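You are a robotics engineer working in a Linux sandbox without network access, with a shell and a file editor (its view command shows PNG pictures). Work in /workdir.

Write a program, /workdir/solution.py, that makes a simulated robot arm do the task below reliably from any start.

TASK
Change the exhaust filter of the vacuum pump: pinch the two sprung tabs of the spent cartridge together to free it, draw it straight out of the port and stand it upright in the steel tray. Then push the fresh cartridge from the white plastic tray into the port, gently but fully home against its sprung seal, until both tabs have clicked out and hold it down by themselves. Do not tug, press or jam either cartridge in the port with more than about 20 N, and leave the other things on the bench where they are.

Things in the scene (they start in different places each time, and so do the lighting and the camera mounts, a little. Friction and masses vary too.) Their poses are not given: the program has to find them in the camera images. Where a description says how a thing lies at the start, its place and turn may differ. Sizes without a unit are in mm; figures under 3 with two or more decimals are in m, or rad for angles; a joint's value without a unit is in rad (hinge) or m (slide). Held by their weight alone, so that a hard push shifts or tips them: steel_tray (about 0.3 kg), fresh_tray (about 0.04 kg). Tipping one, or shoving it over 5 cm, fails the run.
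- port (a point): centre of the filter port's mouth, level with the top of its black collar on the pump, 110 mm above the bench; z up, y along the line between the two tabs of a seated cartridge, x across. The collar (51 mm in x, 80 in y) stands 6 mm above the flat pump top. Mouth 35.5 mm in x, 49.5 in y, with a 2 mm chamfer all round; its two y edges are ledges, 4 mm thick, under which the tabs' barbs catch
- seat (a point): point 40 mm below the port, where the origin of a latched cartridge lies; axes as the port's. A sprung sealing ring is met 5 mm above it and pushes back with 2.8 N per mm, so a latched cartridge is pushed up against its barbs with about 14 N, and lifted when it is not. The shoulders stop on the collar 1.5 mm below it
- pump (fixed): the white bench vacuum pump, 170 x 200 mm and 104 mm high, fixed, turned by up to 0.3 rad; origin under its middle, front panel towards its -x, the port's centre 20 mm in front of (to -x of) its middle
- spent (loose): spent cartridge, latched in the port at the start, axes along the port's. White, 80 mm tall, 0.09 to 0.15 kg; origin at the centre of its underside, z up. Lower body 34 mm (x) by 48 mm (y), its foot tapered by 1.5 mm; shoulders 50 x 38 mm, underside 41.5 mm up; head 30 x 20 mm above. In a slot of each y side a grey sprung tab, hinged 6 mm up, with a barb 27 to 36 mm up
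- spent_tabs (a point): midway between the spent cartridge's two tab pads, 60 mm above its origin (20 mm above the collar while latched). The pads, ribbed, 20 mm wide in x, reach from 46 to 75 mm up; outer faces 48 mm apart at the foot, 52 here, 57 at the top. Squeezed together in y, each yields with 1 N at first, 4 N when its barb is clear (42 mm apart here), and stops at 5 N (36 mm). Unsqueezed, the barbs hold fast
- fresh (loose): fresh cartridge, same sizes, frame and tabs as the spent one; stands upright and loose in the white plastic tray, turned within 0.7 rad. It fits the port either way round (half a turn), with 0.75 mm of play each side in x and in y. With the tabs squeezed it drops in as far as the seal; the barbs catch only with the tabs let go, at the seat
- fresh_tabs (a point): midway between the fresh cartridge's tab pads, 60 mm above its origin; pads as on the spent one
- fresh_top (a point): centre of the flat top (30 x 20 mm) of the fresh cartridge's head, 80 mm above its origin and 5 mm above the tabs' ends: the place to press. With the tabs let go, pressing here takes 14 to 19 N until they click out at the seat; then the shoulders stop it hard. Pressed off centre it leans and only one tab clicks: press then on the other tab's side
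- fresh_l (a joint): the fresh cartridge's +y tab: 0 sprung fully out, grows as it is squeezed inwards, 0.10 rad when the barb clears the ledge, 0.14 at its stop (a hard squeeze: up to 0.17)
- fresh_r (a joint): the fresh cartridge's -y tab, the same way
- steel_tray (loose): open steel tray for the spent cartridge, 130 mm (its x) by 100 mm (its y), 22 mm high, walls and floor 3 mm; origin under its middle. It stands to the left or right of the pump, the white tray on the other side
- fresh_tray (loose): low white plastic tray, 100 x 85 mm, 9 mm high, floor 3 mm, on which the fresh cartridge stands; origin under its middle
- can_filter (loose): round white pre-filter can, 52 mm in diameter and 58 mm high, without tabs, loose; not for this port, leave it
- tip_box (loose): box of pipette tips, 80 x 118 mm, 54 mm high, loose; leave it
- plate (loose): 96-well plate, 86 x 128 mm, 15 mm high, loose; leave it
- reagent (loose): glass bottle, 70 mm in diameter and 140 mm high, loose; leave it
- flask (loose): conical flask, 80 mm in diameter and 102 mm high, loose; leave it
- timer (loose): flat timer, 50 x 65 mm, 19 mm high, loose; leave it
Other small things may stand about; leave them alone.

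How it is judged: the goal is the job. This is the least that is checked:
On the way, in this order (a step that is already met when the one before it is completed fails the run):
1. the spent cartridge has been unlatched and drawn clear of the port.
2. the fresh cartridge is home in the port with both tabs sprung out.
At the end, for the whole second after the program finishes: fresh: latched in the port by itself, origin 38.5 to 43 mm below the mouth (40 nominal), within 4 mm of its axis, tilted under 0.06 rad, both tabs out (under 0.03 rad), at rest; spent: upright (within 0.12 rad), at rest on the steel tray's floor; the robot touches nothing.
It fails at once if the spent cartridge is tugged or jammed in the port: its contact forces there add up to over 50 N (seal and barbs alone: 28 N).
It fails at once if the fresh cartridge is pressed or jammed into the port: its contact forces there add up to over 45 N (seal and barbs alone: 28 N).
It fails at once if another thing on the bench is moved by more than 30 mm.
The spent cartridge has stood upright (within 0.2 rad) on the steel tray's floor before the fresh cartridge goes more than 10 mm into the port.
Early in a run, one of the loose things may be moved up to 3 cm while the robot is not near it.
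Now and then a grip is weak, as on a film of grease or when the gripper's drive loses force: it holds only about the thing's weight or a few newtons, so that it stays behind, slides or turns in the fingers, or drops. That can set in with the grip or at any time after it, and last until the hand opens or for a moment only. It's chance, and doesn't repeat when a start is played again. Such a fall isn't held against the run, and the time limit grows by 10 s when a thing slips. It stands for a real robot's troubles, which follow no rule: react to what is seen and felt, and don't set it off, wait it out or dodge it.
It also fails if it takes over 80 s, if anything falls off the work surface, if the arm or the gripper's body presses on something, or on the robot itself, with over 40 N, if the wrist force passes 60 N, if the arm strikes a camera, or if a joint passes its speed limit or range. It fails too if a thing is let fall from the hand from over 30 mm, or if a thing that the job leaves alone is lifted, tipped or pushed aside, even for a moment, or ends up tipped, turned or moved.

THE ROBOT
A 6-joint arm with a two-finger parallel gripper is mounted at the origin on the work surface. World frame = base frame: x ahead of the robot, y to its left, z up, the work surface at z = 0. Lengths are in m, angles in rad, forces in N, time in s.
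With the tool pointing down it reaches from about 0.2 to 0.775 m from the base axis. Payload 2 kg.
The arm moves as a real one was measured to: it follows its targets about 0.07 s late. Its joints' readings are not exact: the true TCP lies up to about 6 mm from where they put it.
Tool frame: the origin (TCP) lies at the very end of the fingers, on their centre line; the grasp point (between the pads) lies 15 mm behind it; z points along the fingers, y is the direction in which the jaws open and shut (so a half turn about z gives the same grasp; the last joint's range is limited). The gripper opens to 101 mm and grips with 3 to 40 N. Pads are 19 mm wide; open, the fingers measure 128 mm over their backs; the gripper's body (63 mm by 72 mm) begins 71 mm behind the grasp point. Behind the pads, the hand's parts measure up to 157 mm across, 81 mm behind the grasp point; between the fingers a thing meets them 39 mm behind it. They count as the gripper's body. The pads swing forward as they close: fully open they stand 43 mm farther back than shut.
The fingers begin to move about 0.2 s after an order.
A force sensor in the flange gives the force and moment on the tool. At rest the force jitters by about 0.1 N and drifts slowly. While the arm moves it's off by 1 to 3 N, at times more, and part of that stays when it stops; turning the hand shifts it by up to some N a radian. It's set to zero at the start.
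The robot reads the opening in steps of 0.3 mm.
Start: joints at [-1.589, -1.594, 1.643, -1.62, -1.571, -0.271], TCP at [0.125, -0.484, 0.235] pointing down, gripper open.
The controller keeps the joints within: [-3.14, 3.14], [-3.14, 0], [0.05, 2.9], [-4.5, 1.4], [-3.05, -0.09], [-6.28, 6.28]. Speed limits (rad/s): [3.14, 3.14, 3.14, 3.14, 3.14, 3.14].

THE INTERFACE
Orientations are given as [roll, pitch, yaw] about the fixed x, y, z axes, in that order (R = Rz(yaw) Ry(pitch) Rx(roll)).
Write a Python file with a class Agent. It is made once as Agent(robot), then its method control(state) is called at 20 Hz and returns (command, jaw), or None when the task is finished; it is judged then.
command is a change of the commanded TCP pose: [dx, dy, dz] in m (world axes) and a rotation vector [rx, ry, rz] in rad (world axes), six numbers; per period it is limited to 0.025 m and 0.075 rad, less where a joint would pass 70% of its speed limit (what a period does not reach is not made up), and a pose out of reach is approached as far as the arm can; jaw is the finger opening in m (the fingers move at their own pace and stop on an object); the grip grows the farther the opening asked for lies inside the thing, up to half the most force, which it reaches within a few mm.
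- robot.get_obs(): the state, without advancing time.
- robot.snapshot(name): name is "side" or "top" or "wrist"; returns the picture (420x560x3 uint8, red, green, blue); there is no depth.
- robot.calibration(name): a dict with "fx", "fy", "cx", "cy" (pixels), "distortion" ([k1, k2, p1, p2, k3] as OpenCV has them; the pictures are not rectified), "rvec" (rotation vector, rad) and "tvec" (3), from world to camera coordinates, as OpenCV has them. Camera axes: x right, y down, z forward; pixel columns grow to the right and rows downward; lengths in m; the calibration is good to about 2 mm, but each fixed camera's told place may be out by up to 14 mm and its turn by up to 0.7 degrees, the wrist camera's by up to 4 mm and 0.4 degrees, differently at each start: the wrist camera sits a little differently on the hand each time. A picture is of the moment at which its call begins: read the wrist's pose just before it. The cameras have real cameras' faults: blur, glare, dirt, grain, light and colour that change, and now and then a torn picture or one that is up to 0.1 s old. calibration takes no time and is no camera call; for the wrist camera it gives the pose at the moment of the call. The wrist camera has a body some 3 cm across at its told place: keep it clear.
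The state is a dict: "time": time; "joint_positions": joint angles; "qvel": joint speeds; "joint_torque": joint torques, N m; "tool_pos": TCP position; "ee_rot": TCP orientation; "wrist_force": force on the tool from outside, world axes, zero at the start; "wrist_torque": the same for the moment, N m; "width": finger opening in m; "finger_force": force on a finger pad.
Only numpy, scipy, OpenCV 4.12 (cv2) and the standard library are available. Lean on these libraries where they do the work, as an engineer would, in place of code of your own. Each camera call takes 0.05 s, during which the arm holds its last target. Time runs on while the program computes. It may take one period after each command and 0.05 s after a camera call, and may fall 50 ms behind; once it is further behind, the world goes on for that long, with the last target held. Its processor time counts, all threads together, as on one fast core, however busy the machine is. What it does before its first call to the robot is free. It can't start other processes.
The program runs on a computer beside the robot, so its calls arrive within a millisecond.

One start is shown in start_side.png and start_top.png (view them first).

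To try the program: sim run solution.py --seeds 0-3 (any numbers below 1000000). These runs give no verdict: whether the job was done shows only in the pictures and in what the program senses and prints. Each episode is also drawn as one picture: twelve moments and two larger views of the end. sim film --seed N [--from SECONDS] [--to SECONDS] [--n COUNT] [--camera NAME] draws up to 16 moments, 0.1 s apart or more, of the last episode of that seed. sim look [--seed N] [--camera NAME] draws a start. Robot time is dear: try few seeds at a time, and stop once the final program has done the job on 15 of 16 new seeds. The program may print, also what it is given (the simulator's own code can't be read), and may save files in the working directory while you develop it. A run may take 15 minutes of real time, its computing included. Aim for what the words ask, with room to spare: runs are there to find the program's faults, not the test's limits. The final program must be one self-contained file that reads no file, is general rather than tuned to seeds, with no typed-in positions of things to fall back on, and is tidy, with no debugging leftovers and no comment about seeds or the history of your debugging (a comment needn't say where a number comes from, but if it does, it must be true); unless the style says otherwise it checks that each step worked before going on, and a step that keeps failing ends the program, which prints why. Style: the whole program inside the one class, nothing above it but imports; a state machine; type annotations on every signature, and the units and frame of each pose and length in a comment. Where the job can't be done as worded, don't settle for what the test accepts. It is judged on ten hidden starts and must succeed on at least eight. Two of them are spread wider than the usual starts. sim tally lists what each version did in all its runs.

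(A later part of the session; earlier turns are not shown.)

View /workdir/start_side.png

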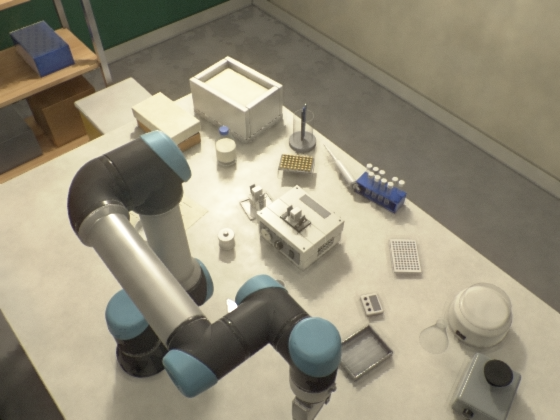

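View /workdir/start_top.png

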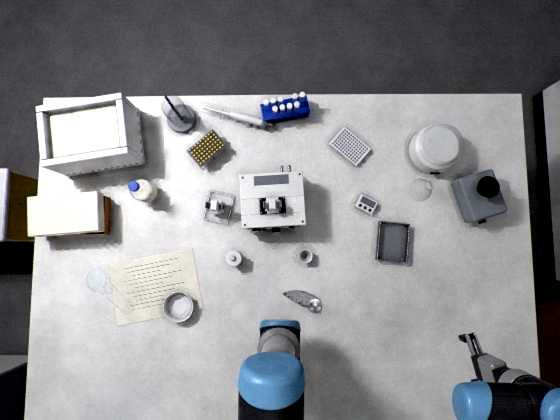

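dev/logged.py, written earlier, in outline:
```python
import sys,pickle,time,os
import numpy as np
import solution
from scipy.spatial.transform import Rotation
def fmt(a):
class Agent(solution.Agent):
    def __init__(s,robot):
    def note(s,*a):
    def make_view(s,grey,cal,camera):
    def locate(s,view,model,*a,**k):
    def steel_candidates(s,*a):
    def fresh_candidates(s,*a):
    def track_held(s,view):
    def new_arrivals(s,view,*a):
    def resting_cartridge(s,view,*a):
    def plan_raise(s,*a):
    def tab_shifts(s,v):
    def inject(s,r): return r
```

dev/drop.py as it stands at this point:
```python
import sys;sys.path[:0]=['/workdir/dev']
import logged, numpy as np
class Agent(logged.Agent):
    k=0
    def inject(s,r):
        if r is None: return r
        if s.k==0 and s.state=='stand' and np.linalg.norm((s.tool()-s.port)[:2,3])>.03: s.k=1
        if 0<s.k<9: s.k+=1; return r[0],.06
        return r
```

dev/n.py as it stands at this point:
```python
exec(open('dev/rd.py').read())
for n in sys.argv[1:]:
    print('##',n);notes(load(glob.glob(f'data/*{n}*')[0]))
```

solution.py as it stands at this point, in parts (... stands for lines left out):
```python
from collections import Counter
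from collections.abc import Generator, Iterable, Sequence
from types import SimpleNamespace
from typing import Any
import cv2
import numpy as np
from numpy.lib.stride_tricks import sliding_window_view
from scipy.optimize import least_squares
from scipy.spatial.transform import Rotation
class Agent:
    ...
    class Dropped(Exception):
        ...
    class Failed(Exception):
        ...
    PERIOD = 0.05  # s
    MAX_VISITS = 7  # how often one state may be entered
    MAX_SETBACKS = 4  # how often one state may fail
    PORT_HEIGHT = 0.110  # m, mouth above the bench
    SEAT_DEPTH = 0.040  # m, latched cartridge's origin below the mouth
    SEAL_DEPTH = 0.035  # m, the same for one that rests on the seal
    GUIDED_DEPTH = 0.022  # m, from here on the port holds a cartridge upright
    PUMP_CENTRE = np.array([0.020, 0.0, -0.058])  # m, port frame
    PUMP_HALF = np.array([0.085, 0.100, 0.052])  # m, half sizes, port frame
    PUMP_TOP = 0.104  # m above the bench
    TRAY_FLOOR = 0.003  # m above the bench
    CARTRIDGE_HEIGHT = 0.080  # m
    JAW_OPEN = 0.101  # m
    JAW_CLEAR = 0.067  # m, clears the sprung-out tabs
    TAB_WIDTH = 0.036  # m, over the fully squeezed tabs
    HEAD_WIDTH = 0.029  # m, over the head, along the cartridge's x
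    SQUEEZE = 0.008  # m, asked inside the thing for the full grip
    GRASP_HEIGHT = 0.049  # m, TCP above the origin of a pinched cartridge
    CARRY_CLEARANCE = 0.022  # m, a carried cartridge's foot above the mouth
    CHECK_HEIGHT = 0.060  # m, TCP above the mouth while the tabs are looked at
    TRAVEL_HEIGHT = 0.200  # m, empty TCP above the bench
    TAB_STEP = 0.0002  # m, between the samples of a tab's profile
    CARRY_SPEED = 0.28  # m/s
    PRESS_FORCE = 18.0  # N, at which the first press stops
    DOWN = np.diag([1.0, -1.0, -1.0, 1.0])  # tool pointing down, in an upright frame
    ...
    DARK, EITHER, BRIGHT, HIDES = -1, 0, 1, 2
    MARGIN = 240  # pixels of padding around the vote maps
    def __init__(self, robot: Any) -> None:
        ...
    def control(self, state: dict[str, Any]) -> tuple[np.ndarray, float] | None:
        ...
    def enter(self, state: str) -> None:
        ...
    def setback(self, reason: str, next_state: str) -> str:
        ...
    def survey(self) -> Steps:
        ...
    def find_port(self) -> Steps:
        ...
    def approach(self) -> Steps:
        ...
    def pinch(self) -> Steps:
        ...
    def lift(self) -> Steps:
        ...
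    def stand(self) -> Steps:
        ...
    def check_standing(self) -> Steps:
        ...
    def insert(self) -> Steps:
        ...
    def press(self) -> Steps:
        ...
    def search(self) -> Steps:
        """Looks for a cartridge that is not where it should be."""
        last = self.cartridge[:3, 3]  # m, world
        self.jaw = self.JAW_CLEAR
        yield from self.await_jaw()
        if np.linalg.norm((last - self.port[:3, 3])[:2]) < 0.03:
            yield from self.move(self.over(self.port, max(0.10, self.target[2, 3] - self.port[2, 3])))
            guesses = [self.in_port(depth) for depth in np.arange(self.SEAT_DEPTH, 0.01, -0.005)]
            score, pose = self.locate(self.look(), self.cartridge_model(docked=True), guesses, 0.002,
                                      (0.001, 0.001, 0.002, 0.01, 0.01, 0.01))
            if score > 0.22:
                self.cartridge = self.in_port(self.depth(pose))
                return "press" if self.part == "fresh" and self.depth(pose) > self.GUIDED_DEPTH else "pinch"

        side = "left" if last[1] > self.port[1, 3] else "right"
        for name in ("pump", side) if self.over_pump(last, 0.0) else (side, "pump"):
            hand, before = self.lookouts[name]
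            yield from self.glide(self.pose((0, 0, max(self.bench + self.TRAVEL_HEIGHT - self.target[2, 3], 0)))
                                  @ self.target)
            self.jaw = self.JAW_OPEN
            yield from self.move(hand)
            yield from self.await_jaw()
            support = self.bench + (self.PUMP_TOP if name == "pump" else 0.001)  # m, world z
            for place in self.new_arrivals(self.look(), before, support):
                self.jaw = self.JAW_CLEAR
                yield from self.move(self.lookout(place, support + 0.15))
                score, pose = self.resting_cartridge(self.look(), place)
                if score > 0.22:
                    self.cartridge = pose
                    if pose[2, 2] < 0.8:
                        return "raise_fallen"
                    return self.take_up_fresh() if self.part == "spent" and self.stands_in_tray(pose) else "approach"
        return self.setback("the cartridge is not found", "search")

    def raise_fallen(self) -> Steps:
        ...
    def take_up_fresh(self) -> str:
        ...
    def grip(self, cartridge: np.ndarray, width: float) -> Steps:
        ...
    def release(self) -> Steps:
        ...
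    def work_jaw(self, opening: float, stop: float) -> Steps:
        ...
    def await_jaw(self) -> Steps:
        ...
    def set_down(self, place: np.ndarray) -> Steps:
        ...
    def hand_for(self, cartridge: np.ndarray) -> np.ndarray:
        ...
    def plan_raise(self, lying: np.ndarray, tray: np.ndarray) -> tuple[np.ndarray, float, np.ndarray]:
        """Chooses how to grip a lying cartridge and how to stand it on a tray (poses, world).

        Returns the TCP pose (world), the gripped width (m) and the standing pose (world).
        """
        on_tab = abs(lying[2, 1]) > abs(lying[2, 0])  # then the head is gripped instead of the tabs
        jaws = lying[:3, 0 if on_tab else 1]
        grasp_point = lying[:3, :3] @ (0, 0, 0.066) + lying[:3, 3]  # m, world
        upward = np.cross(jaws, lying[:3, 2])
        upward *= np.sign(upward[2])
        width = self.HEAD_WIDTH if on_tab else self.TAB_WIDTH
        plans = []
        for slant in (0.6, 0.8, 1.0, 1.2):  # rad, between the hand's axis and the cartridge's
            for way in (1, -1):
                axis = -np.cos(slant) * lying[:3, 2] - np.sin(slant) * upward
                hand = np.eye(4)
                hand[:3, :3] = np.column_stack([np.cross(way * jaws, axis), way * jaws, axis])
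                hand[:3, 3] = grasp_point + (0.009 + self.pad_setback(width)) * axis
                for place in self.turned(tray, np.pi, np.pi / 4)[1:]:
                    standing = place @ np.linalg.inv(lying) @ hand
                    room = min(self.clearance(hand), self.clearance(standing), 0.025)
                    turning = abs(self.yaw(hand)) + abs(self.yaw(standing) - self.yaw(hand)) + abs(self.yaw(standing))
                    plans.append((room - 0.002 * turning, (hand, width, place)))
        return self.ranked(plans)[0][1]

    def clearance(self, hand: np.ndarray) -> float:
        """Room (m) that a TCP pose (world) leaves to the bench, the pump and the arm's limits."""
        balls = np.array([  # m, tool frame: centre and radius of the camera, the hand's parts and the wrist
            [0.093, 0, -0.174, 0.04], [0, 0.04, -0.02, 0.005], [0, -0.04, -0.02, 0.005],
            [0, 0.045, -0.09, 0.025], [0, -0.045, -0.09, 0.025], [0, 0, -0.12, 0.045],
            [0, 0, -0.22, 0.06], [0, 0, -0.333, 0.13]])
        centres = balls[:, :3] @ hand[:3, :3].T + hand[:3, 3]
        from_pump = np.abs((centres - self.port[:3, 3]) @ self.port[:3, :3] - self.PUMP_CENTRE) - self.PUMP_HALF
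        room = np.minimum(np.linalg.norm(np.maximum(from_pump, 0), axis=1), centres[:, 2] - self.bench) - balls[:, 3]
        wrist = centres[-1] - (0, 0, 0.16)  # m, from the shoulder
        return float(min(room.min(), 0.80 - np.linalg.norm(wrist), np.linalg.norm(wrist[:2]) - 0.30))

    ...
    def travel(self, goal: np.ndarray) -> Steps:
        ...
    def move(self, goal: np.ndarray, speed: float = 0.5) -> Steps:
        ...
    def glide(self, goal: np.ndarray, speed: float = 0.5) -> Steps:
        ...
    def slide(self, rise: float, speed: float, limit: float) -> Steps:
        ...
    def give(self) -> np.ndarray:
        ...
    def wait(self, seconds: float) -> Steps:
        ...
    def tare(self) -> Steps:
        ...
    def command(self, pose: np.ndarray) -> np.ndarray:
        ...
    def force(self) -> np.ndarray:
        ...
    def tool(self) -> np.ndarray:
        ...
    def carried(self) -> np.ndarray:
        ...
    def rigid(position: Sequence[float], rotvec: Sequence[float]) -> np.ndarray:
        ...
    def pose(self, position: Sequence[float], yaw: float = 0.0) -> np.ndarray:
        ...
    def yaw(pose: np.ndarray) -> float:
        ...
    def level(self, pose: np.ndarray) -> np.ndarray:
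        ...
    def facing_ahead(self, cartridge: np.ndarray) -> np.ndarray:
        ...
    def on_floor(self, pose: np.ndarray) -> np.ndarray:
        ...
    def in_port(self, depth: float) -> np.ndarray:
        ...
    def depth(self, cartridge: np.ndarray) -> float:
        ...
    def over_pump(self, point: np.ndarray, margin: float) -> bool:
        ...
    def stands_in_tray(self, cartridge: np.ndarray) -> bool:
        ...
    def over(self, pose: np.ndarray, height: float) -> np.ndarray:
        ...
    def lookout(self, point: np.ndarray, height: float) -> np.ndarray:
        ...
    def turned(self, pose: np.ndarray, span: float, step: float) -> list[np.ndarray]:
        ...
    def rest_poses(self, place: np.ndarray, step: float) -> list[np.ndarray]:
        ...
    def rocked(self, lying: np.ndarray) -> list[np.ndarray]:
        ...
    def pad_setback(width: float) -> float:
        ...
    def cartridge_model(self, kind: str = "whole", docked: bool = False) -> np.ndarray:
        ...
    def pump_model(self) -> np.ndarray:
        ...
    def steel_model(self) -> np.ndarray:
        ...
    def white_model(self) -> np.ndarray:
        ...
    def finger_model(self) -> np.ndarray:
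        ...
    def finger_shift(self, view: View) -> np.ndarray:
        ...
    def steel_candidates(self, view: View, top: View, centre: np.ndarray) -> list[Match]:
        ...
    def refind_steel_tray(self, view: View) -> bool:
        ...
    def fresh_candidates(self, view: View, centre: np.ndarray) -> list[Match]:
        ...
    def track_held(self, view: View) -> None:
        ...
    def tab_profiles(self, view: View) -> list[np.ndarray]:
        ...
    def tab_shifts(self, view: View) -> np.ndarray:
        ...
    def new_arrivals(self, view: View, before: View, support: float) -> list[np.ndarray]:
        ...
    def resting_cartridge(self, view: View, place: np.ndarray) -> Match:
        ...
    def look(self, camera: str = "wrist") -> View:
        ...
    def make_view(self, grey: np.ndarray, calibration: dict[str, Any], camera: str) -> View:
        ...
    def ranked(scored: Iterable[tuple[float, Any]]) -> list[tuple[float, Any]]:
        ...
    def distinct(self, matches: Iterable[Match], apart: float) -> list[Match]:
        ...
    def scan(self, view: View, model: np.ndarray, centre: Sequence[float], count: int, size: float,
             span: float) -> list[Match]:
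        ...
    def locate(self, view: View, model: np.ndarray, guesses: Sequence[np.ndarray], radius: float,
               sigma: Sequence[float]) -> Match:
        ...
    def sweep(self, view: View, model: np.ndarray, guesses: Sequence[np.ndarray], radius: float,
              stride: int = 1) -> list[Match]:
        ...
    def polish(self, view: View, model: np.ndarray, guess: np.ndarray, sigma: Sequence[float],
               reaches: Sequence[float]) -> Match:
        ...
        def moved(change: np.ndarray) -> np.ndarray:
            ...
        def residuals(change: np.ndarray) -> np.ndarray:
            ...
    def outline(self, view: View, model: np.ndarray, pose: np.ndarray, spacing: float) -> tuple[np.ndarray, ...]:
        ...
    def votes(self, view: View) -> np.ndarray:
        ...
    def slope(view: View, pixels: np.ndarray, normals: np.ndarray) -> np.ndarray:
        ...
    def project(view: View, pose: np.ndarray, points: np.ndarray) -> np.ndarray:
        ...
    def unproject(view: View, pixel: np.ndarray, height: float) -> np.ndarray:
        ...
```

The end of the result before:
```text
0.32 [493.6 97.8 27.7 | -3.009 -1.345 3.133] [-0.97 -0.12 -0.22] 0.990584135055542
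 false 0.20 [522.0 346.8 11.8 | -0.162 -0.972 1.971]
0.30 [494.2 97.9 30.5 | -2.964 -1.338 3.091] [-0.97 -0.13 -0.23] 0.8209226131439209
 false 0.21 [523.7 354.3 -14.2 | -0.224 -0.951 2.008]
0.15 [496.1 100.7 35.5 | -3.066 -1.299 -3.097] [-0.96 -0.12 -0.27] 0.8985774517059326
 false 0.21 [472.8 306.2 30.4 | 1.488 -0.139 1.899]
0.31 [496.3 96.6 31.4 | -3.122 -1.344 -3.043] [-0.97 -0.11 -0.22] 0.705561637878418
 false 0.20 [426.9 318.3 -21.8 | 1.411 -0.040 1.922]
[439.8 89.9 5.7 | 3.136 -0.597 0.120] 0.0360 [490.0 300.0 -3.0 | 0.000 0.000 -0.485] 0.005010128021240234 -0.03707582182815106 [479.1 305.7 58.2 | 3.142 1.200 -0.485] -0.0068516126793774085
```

```bash
cd /workdir; python3 - <<'E'
exec(open('dev/ed.py').read())
rep("np.linalg.norm(wrist[:2]) - 0.30","np.linalg.norm(wrist[:2]) - 0.24")
rep('''                    room = min(self.clearance(hand), self.clearance(standing), 0.025)
''','''                    room = np.minimum([self.clearance(hand), self.clearance(standing)], 0.015)  # m
''')
rep('''plans.append((room - 0.002 * turning, (hand, width, place)))
''','''if room.min() > -0.015:
                        plans.append((room.sum() - 0.002 * turning, (hand, width, place)))
        if not plans:
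            raise self.Failed("the fallen cartridge lies where the hand cannot get at it")
''')
rep('''                if score > 0.22:
                    self.cartridge = pose''','''                if score > 0.23:
                    self.cartridge = pose''')
save()
E
mk(){ cat > dev/drop$1.py <<E
import sys;sys.path[:0]=['/workdir/dev']
import logged, numpy as np
class Agent(logged.Agent):
    k=0
    def inject(s,r):
        if r is None: return r
        d=np.linalg.norm((s.tool()-s.port)[:2,3]);z=(s.tool()-s.port)[2,3]
        if s.k==0 and s.held is not None and $2: s.k=1
        if 0<s.k<7: s.k+=1; return r[0],.058
        return r
E
}
mk A "s.state=='stand' and d>.05"; mk B "s.state=='insert' and d<.3"; mk C "s.state=='lift' and z>.016"; mk D "s.state=='stand'"
sim run dev/dropA.py --seeds 31; sim run dev/dropB.py --seeds 32;  sim run dev/dropC.py --seeds 33; python3 dev/n.py $(ls -tr data | tail -3)
```

```text
seed 31: ran (58.9 s, 6.95 s of it while the program computed)
  peaks (forces smoothed over 0.04 s; joint_speed as a share of its limit): {'wrist_N': 18.36, 'joint_speed': 0.62}
  printed:
    log /workdir/data/r2152515_9659.pkl
    15.9 s, stand (spent): the cartridge slipped out of the fingers; going on with 'search'.
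    Filter changed: the fresh cartridge is latched, the spent one stands in the steel tray.
seed 31 drawn, picture: /workdir/pics/film_14_31.png
1 run
seed 32: ran (75.08 s, 10.72 s of it while the program computed)
  peaks (forces smoothed over 0.04 s; joint_speed as a share of its limit): {'wrist_N': 19.01, 'joint_speed': 0.7}
  printed:
    log /workdir/data/r2153454_2889.pkl
    28.4 s, insert (fresh): the cartridge slipped out of the fingers; going on with 'search'.
    Filter changed: the fresh cartridge is latched, the spent one stands in the steel tray.
seed 32 drawn, picture: /workdir/pics/film_15_32.png
1 run
seed 33: ran (48.13 s, 4.58 s of it while the program computed)
  peaks (forces smoothed over 0.04 s; joint_speed as a share of its limit): {'wrist_N': 18.94, 'joint_speed': 0.45}
  printed:
    log /workdir/data/r2154689_8d0e.pkl
    13.1 s, lift (spent): the cartridge slipped out of the fingers; going on with 'search'.
    Filter changed: the fresh cartridge is latched, the spent one stands in the steel tray.
seed 33 drawn, picture: /workdir/pics/film_16_33.png
1 run
## r2152515_9659.pkl
2.6 survey steel 0.36 [537.2 -218.6 0.0 | 0.000 0.000 0.071] 0.25 [605.6 -146.2 0.0 | 0.000 0.000 -0.000]
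5.0 survey steel 0.67 [492.2 302.3 0.0 | 0.000 0.000 0.302] 0.43 [502.5 266.9 0.0 | 0.000 0.000 0.293]
5.0 survey white 0.60 [525.9 -220.4 -0.0 | 0.000 0.000 0.450] 0.48 [487.4 -417.3 -0.0 | 0.000 0.000 -0.450]
8.7 find_port locate 4 0.59 [618.0 -28.1 104.1 | -0.004 0.024 -0.001]
9.9 find_port locate 5 0.60 [618.0 -27.1 104.2 | -0.004 0.017 -0.001]
14.2 lift held 6 0.36 [-0.2 -0.5 -48.2 | -0.006 0.028 -0.003] 0.0341 19.44
17.7 search arrivals 7 (0.47 0.17 -0.00) (0.41 0.12 -0.00)
20.5 search resting 8 0.37 [480.0 139.5 26.8 | -3.083 -1.373 1.927] (-0.40 0.90 -0.20)
22.8 raise_fallen locate 9 0.53 [500.9 305.5 -2.8 | 0.000 0.000 0.267]
22.8 raise_fallen plan [458.6 187.6 8.7 | 3.112 -1.168 -1.130] 0.0360 [500.9 305.5 -2.8 | 0.000 0.000 -0.518] 0.0150 0.0696
36.2 check_standing locate 10 0.28 [507.0 299.9 -0.8 | -0.022 -0.009 -0.503]
39.3 approach locate 11 0.29 [523.7 -218.7 -7.8 | 0.000 0.000 0.390]
40.4 approach locate 12 0.27 [523.5 -218.2 -7.4 | 0.000 0.000 0.387]
44.1 lift held 13 0.41 [-0.6 -1.2 -48.0 | -0.020 0.013 0.002] 0.0345 18.86
45.8 insert held 14 0.39 [1.7 -0.2 -42.1 | 0.000 0.023 -0.000] 0.0345 18.86
49.6 insert held 15 0.31 [1.1 -1.3 -42.3 | -0.014 0.029 0.020] 0.0345 18.86
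57.5 press tabs 16 (-0.20 0.20)
## r2153454_2889.pkl
2.6 survey steel 0.77 [458.4 -180.9 0.0 | 0.000 0.000 0.022] 0.58 [578.9 -146.3 0.0 | 0.000 0.000 -0.058]
5.0 survey steel 0.39 [519.0 543.4 0.0 | 0.000 0.000 0.093] 0.36 [596.3 230.4 0.0 | 0.000 0.000 -0.184]
5.0 survey white 0.50 [596.5 231.7 -0.0 | 0.000 0.000 -0.150] 0.28 [580.3 428.8 -0.0 | 0.000 0.000 -0.150]
8.5 find_port locate 4 0.62 [544.2 5.8 103.9 | -0.001 0.021 -0.095]
9.6 find_port locate 5 0.63 [543.9 5.9 103.8 | -0.005 0.013 -0.094]
14.0 lift held 6 0.37 [0.6 0.3 -47.3 | 0.006 -0.008 0.000] 0.0341 19.91
15.7 stand held 7 0.36 [-0.7 0.4 -46.7 | 0.008 0.032 -0.004] 0.0341 19.91
15.7 stand locate 7 0.50 [487.0 -166.6 -3.2 | 0.000 0.000 0.038]
19.8 check_standing locate 8 0.34 [487.8 -166.3 0.8 | 0.005 0.015 0.039]
22.4 approach locate 9 0.29 [596.1 226.2 -3.8 | 0.000 0.000 -0.181]
23.6 approach locate 10 0.26 [595.8 226.2 -4.2 | 0.000 0.000 -0.185]
27.2 lift held 11 0.36 [-0.9 -0.1 -47.7 | -0.004 0.025 -0.018] 0.0345 18.78
29.9 search arrivals 12 (0.57 0.02 0.10)
33.1 search resting 13 0.22 [545.8 -0.7 119.5 | -2.846 -1.145 1.208] (0.04 0.92 -0.40)
35.5 search arrivals 14 (0.60 0.24 -0.01) (0.57 0.20 -0.01)
38.1 search resting 15 0.28 [560.4 178.8 23.0 | 1.651 -0.046 2.758] (0.37 0.93 -0.08)
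38.1 raise_fallen plan [582.4 235.3 7.1 | -3.090 0.450 1.209] 0.0290 [595.8 226.2 -3.2 | 0.000 0.000 1.386] 0.0244 0.0554
55.2 approach locate 16 0.35 [587.7 228.2 -6.4 | 0.000 0.000 1.430]
56.4 approach locate 17 0.34 [588.0 228.6 -5.0 | 0.000 0.000 1.430]
60.1 lift held 18 0.38 [-0.9 0.5 -47.2 | 0.004 0.023 -0.030] 0.0345 18.77
62.4 insert held 19 0.39 [1.0 0.3 -45.1 | 0.008 0.010 -0.008] 0.0345 18.77
66.1 insert held 20 0.30 [-0.1 0.2 -45.3 | 0.006 0.028 0.007] 0.0345 18.77
73.6 press tabs 21 (-0.20 0.00)
## r2154689_8d0e.pkl
2.6 survey steel 0.48 [573.5 -144.8 0.0 | 0.000 0.000 -0.132] 0.37 [613.4 -132.2 0.0 | 0.000 0.000 -0.171]
5.0 survey steel 0.82 [432.4 216.8 0.0 | 0.000 0.000 -0.286] 0.46 [428.3 195.5 0.0 | 0.000 0.000 -0.242]
5.0 survey white 0.66 [500.9 -292.4 -0.0 | 0.000 0.000 -1.350] 0.44 [428.8 -403.0 -0.0 | 0.000 0.000 -1.050]
8.4 find_port locate 4 0.61 [572.8 6.2 103.9 | -0.001 0.019 -0.135]
9.5 find_port locate 5 0.61 [572.6 6.4 104.1 | -0.002 0.015 -0.135]
14.2 search locate 6 0.32 [573.3 6.3 66.9 | -0.008 -0.032 -0.142]
18.9 lift held 7 0.40 [-0.2 0.1 -46.2 | 0.003 0.015 -0.002] 0.0341 20.44
20.8 stand held 8 0.34 [-1.4 0.0 -46.8 | 0.006 0.031 0.011] 0.0341 20.45
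20.8 stand locate 8 0.41 [432.2 219.1 -2.9 | 0.000 0.000 -0.261]
24.9 check_standing locate 9 0.32 [433.5 218.7 -1.8 | -0.004 0.002 -0.272]
28.1 approach locate 10 0.38 [497.9 -293.1 -7.4 | 0.000 0.000 -1.373]
29.3 approach locate 11 0.37 [498.3 -293.4 -4.8 | 0.000 0.000 -1.389]
33.0 lift held 12 0.35 [-0.9 -0.5 -49.2 | 0.001 0.015 0.034] 0.0345 18.80
35.2 insert held 13 0.41 [1.2 -0.3 -44.7 | -0.003 0.014 0.004] 0.0345 18.74
38.9 insert held 14 0.29 [0.4 -0.2 -44.7 | -0.001 0.027 0.019] 0.0345 18.77
46.7 press tabs 15 (-0.20 0.20)
```

View /workdir/pics/film_14_31.png

```bash
cd /workdir; python3 -c "
exec(open('dev/rd.py').read())
G=lambda n:load(glob.glob(f'data/*{n}*')[0])
o=[]
for n,ids in (('9659',(8,10,11,12,14)),('2889',(13,15,16,19,21)),('8d0e',(6,10,11,13,15))):
  l=G(n)
  for i in ids:
    m,(q,P)=[(m,r) for k,m,r in l['fits'] if k==i][-1];o.append(draw(view(l,i),m,P,380))
mont(o,5)
for n in ('9659','2889','8d0e'):
  l=G(n);last=None;mx=np.zeros(3)
  for s,st,T,j,z in l['trace']:
    if s!=last: print(f'{mx} | {st[\"time\"]:.1f} {s}',end=' ');last=s;mx=np.zeros(3);f0=st['wrist_force']
    mx=np.maximum(mx,abs(st['wrist_force']-f0))
  print()
trace(G('9659'),46.6,49.6,3)
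"
```

View /workdir/m.png

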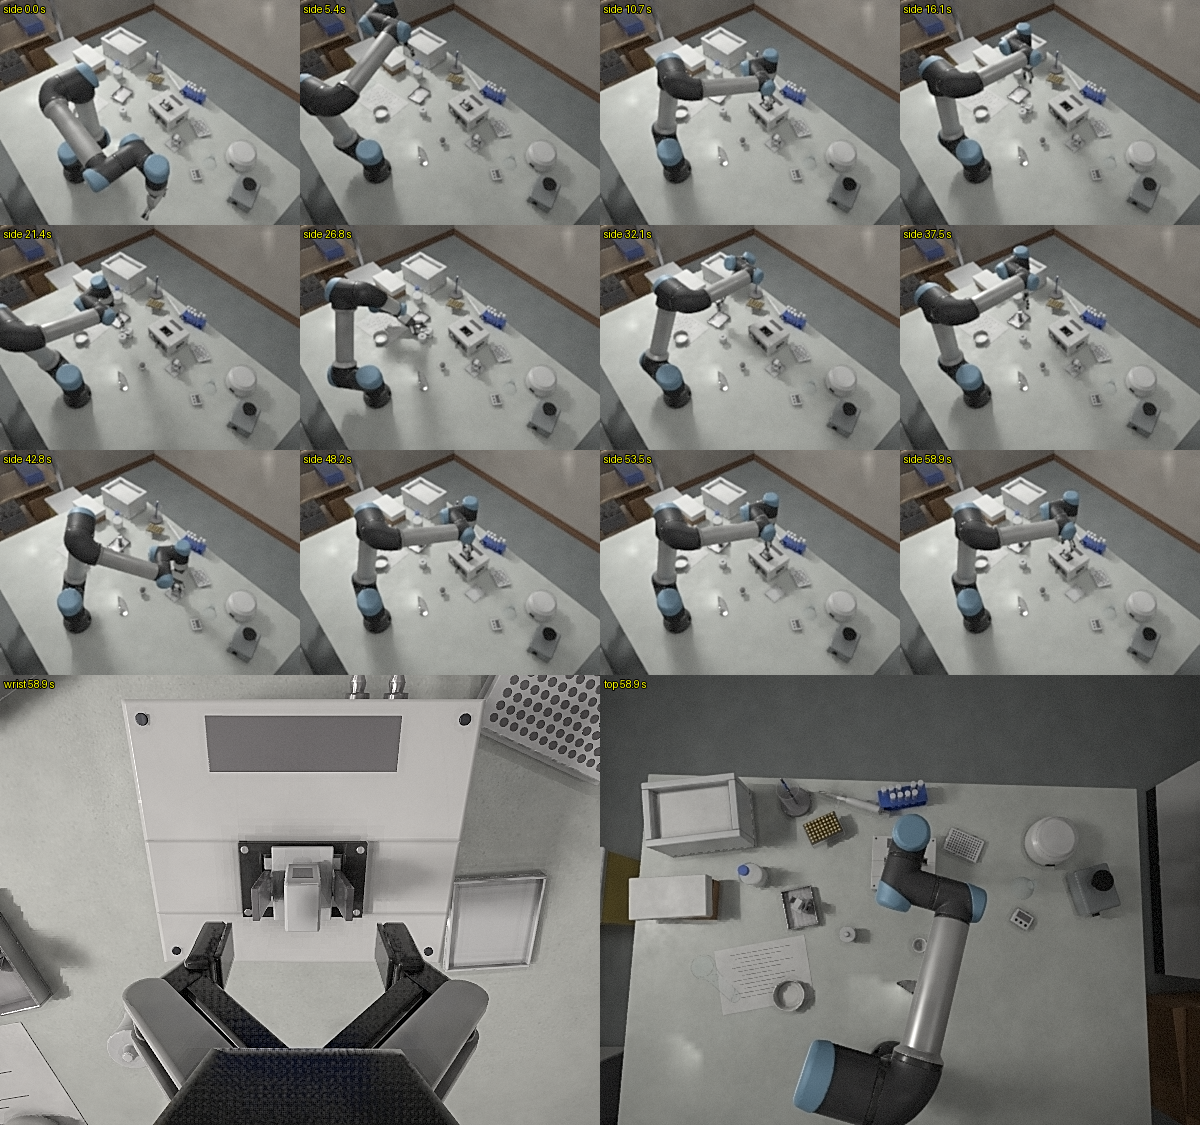

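```text
[0. 0. 0.] | 0.0 survey [5.55 3.15 2.3 ] | 5.0 find_port [1.64 2.83 2.05] | 9.9 pinch [0.89 2.3  3.25] | 12.5 lift [1.25 2.15 5.57] | 14.2 stand [1.19 2.18 2.06] | 15.9 search [2.26 4.04 2.46] | 20.5 raise_fallen [5.64 3.14 9.02] | 35.6 check_standing [2.02 1.16 1.33] | 36.2 approach [3.89 3.67 2.94] | 40.4 pinch [1.5  1.   8.46] | 43.1 lift [ 1.37  1.78 11.46] | 44.1 insert [2.74 3.39 9.16] | 51.0 press [ 2.48  2.23 19.58] | 57.5 done 
[0. 0. 0.] | 0.0 survey [2.51 2.62 2.05] | 5.0 find_port [2.22 2.5  2.73] | 9.6 pinch [1.11 1.16 2.89] | 12.2 lift [1.02 1.15 3.88] | 14.0 stand [ 2.64  1.79 12.63] | 19.1 check_standing [0.92 1.42 2.06] | 19.8 approach [1.6  2.07 2.59] | 23.6 pinch [1.45 1.27 5.79] | 26.2 lift [2.54 1.46 9.97] | 27.2 insert [1.4  1.8  1.94] | 28.4 search [3.31 2.87 2.29] | 38.1 raise_fallen [4.28 4.8  4.92] | 53.6 approach [1.89 1.18 2.98] | 56.4 pinch [1.59 1.84 5.16] | 59.0 lift [2.18 1.63 9.22] | 60.1 insert [2.62 4.16 9.75] | 67.6 press [ 3.16  1.73 19.97] | 73.6 done 
[0. 0. 0.] | 0.0 survey [2.83 4.7  2.05] | 5.0 find_port [2.35 2.83 2.22] | 9.5 pinch [0.78 0.58 4.59] | 12.1 lift [1.03 0.86 3.21] | 13.1 search [0.49 0.95 2.8 ] | 14.2 pinch [1.11 1.19 2.45] | 17.1 lift [0.84 1.16 1.09] | 18.9 stand [ 2.46  1.84 10.61] | 24.2 check_standing [1.26 0.7  1.88] | 24.9 approach [2.43 2.91 2.96] | 29.3 pinch [1.55 1.86 6.4 ] | 31.9 lift [ 2.97  1.73 10.15] | 33.0 insert [3.52 2.74 9.74] | 40.4 press [ 2.82  2.59 18.73] | 46.7 done 
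46.67 insert z156.54 tgt [616.44 -26.99 151.99] F [-0.29  1.32 -1.03] jaw 28.0 w 34.5 ff 18.9
46.82 insert z150.96 tgt [616.33 -26.98 150.37] F [ 0.13  0.49 -2.5 ] jaw 28.0 w 34.5 ff 18.9
46.97 insert z150.17 tgt [616.33 -26.98 150.37] F [-0.28  0.37 -2.24] jaw 28.0 w 34.5 ff 18.9
47.12 insert z150.22 tgt [616.33 -26.98 150.37] F [-0.34  0.46 -2.  ] jaw 28.0 w 34.5 ff 18.9
47.27 insert z149.89 tgt [616.33 -26.98 148.27] F [ 0.17 -0.07  0.57] jaw 28.0 w 34.5 ff 18.9
47.42 insert z147.43 tgt [616.33 -26.98 145.57] F [0.17 0.65 0.98] jaw 28.0 w 34.5 ff 18.9
47.57 insert z144.71 tgt [616.33 -26.98 142.87] F [0.62 0.82 0.86] jaw 28.0 w 34.5 ff 18.9
47.72 insert z142.01 tgt [616.33 -26.98 140.17] F [1.2  1.02 0.28] jaw 28.0 w 34.5 ff 18.9
47.87 insert z139.30 tgt [616.33 -26.98 137.47] F [0.34 0.77 0.6 ] jaw 28.0 w 34.5 ff 18.9
48.02 insert z136.61 tgt [616.33 -26.98 134.77] F [0.5  0.29 0.49] jaw 28.0 w 34.5 ff 18.9
48.17 insert z133.91 tgt [616.33 -26.98 132.07] F [0.4  0.73 0.48] jaw 28.0 w 34.5 ff 18.9
48.32 insert z131.20 tgt [616.33 -26.98 129.37] F [0.42 0.15 0.38] jaw 28.0 w 34.5 ff 18.9
48.47 insert z128.58 tgt [616.33 -26.98 127.97] F [0.55 0.38 0.26] jaw 28.0 w 34.5 ff 18.9
48.62 insert z127.17 tgt [616.33 -26.98 124.97] F [0.77 0.01 0.58] jaw 28.0 w 34.5 ff 18.9
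48.77 insert z123.96 tgt [616.33 -26.98 121.67] F [ 0.25 -0.49  0.37] jaw 28.0 w 34.5 ff 18.9
48.92 insert z120.64 tgt [616.33 -26.98 118.37] F [0.43 0.44 0.67] jaw 28.0 w 34.5 ff 18.9
49.07 insert z117.36 tgt [616.33 -26.98 115.07] F [0.58 0.53 0.97] jaw 28.0 w 34.5 ff 18.9
49.22 insert z114.05 tgt [616.33 -26.98 111.77] F [0.48 0.5  0.21] jaw 28.0 w 34.5 ff 18.9
49.37 insert z111.15 tgt [616.32 -26.97 111.15] F [-1.8   1.19  7.61] jaw 28.0 w 34.5 ff 18.9
49.52 insert z111.48 tgt [616.32 -26.97 111.15] F [-2.62  1.49  7.1 ] jaw 28.0 w 34.5 ff 18.9
```

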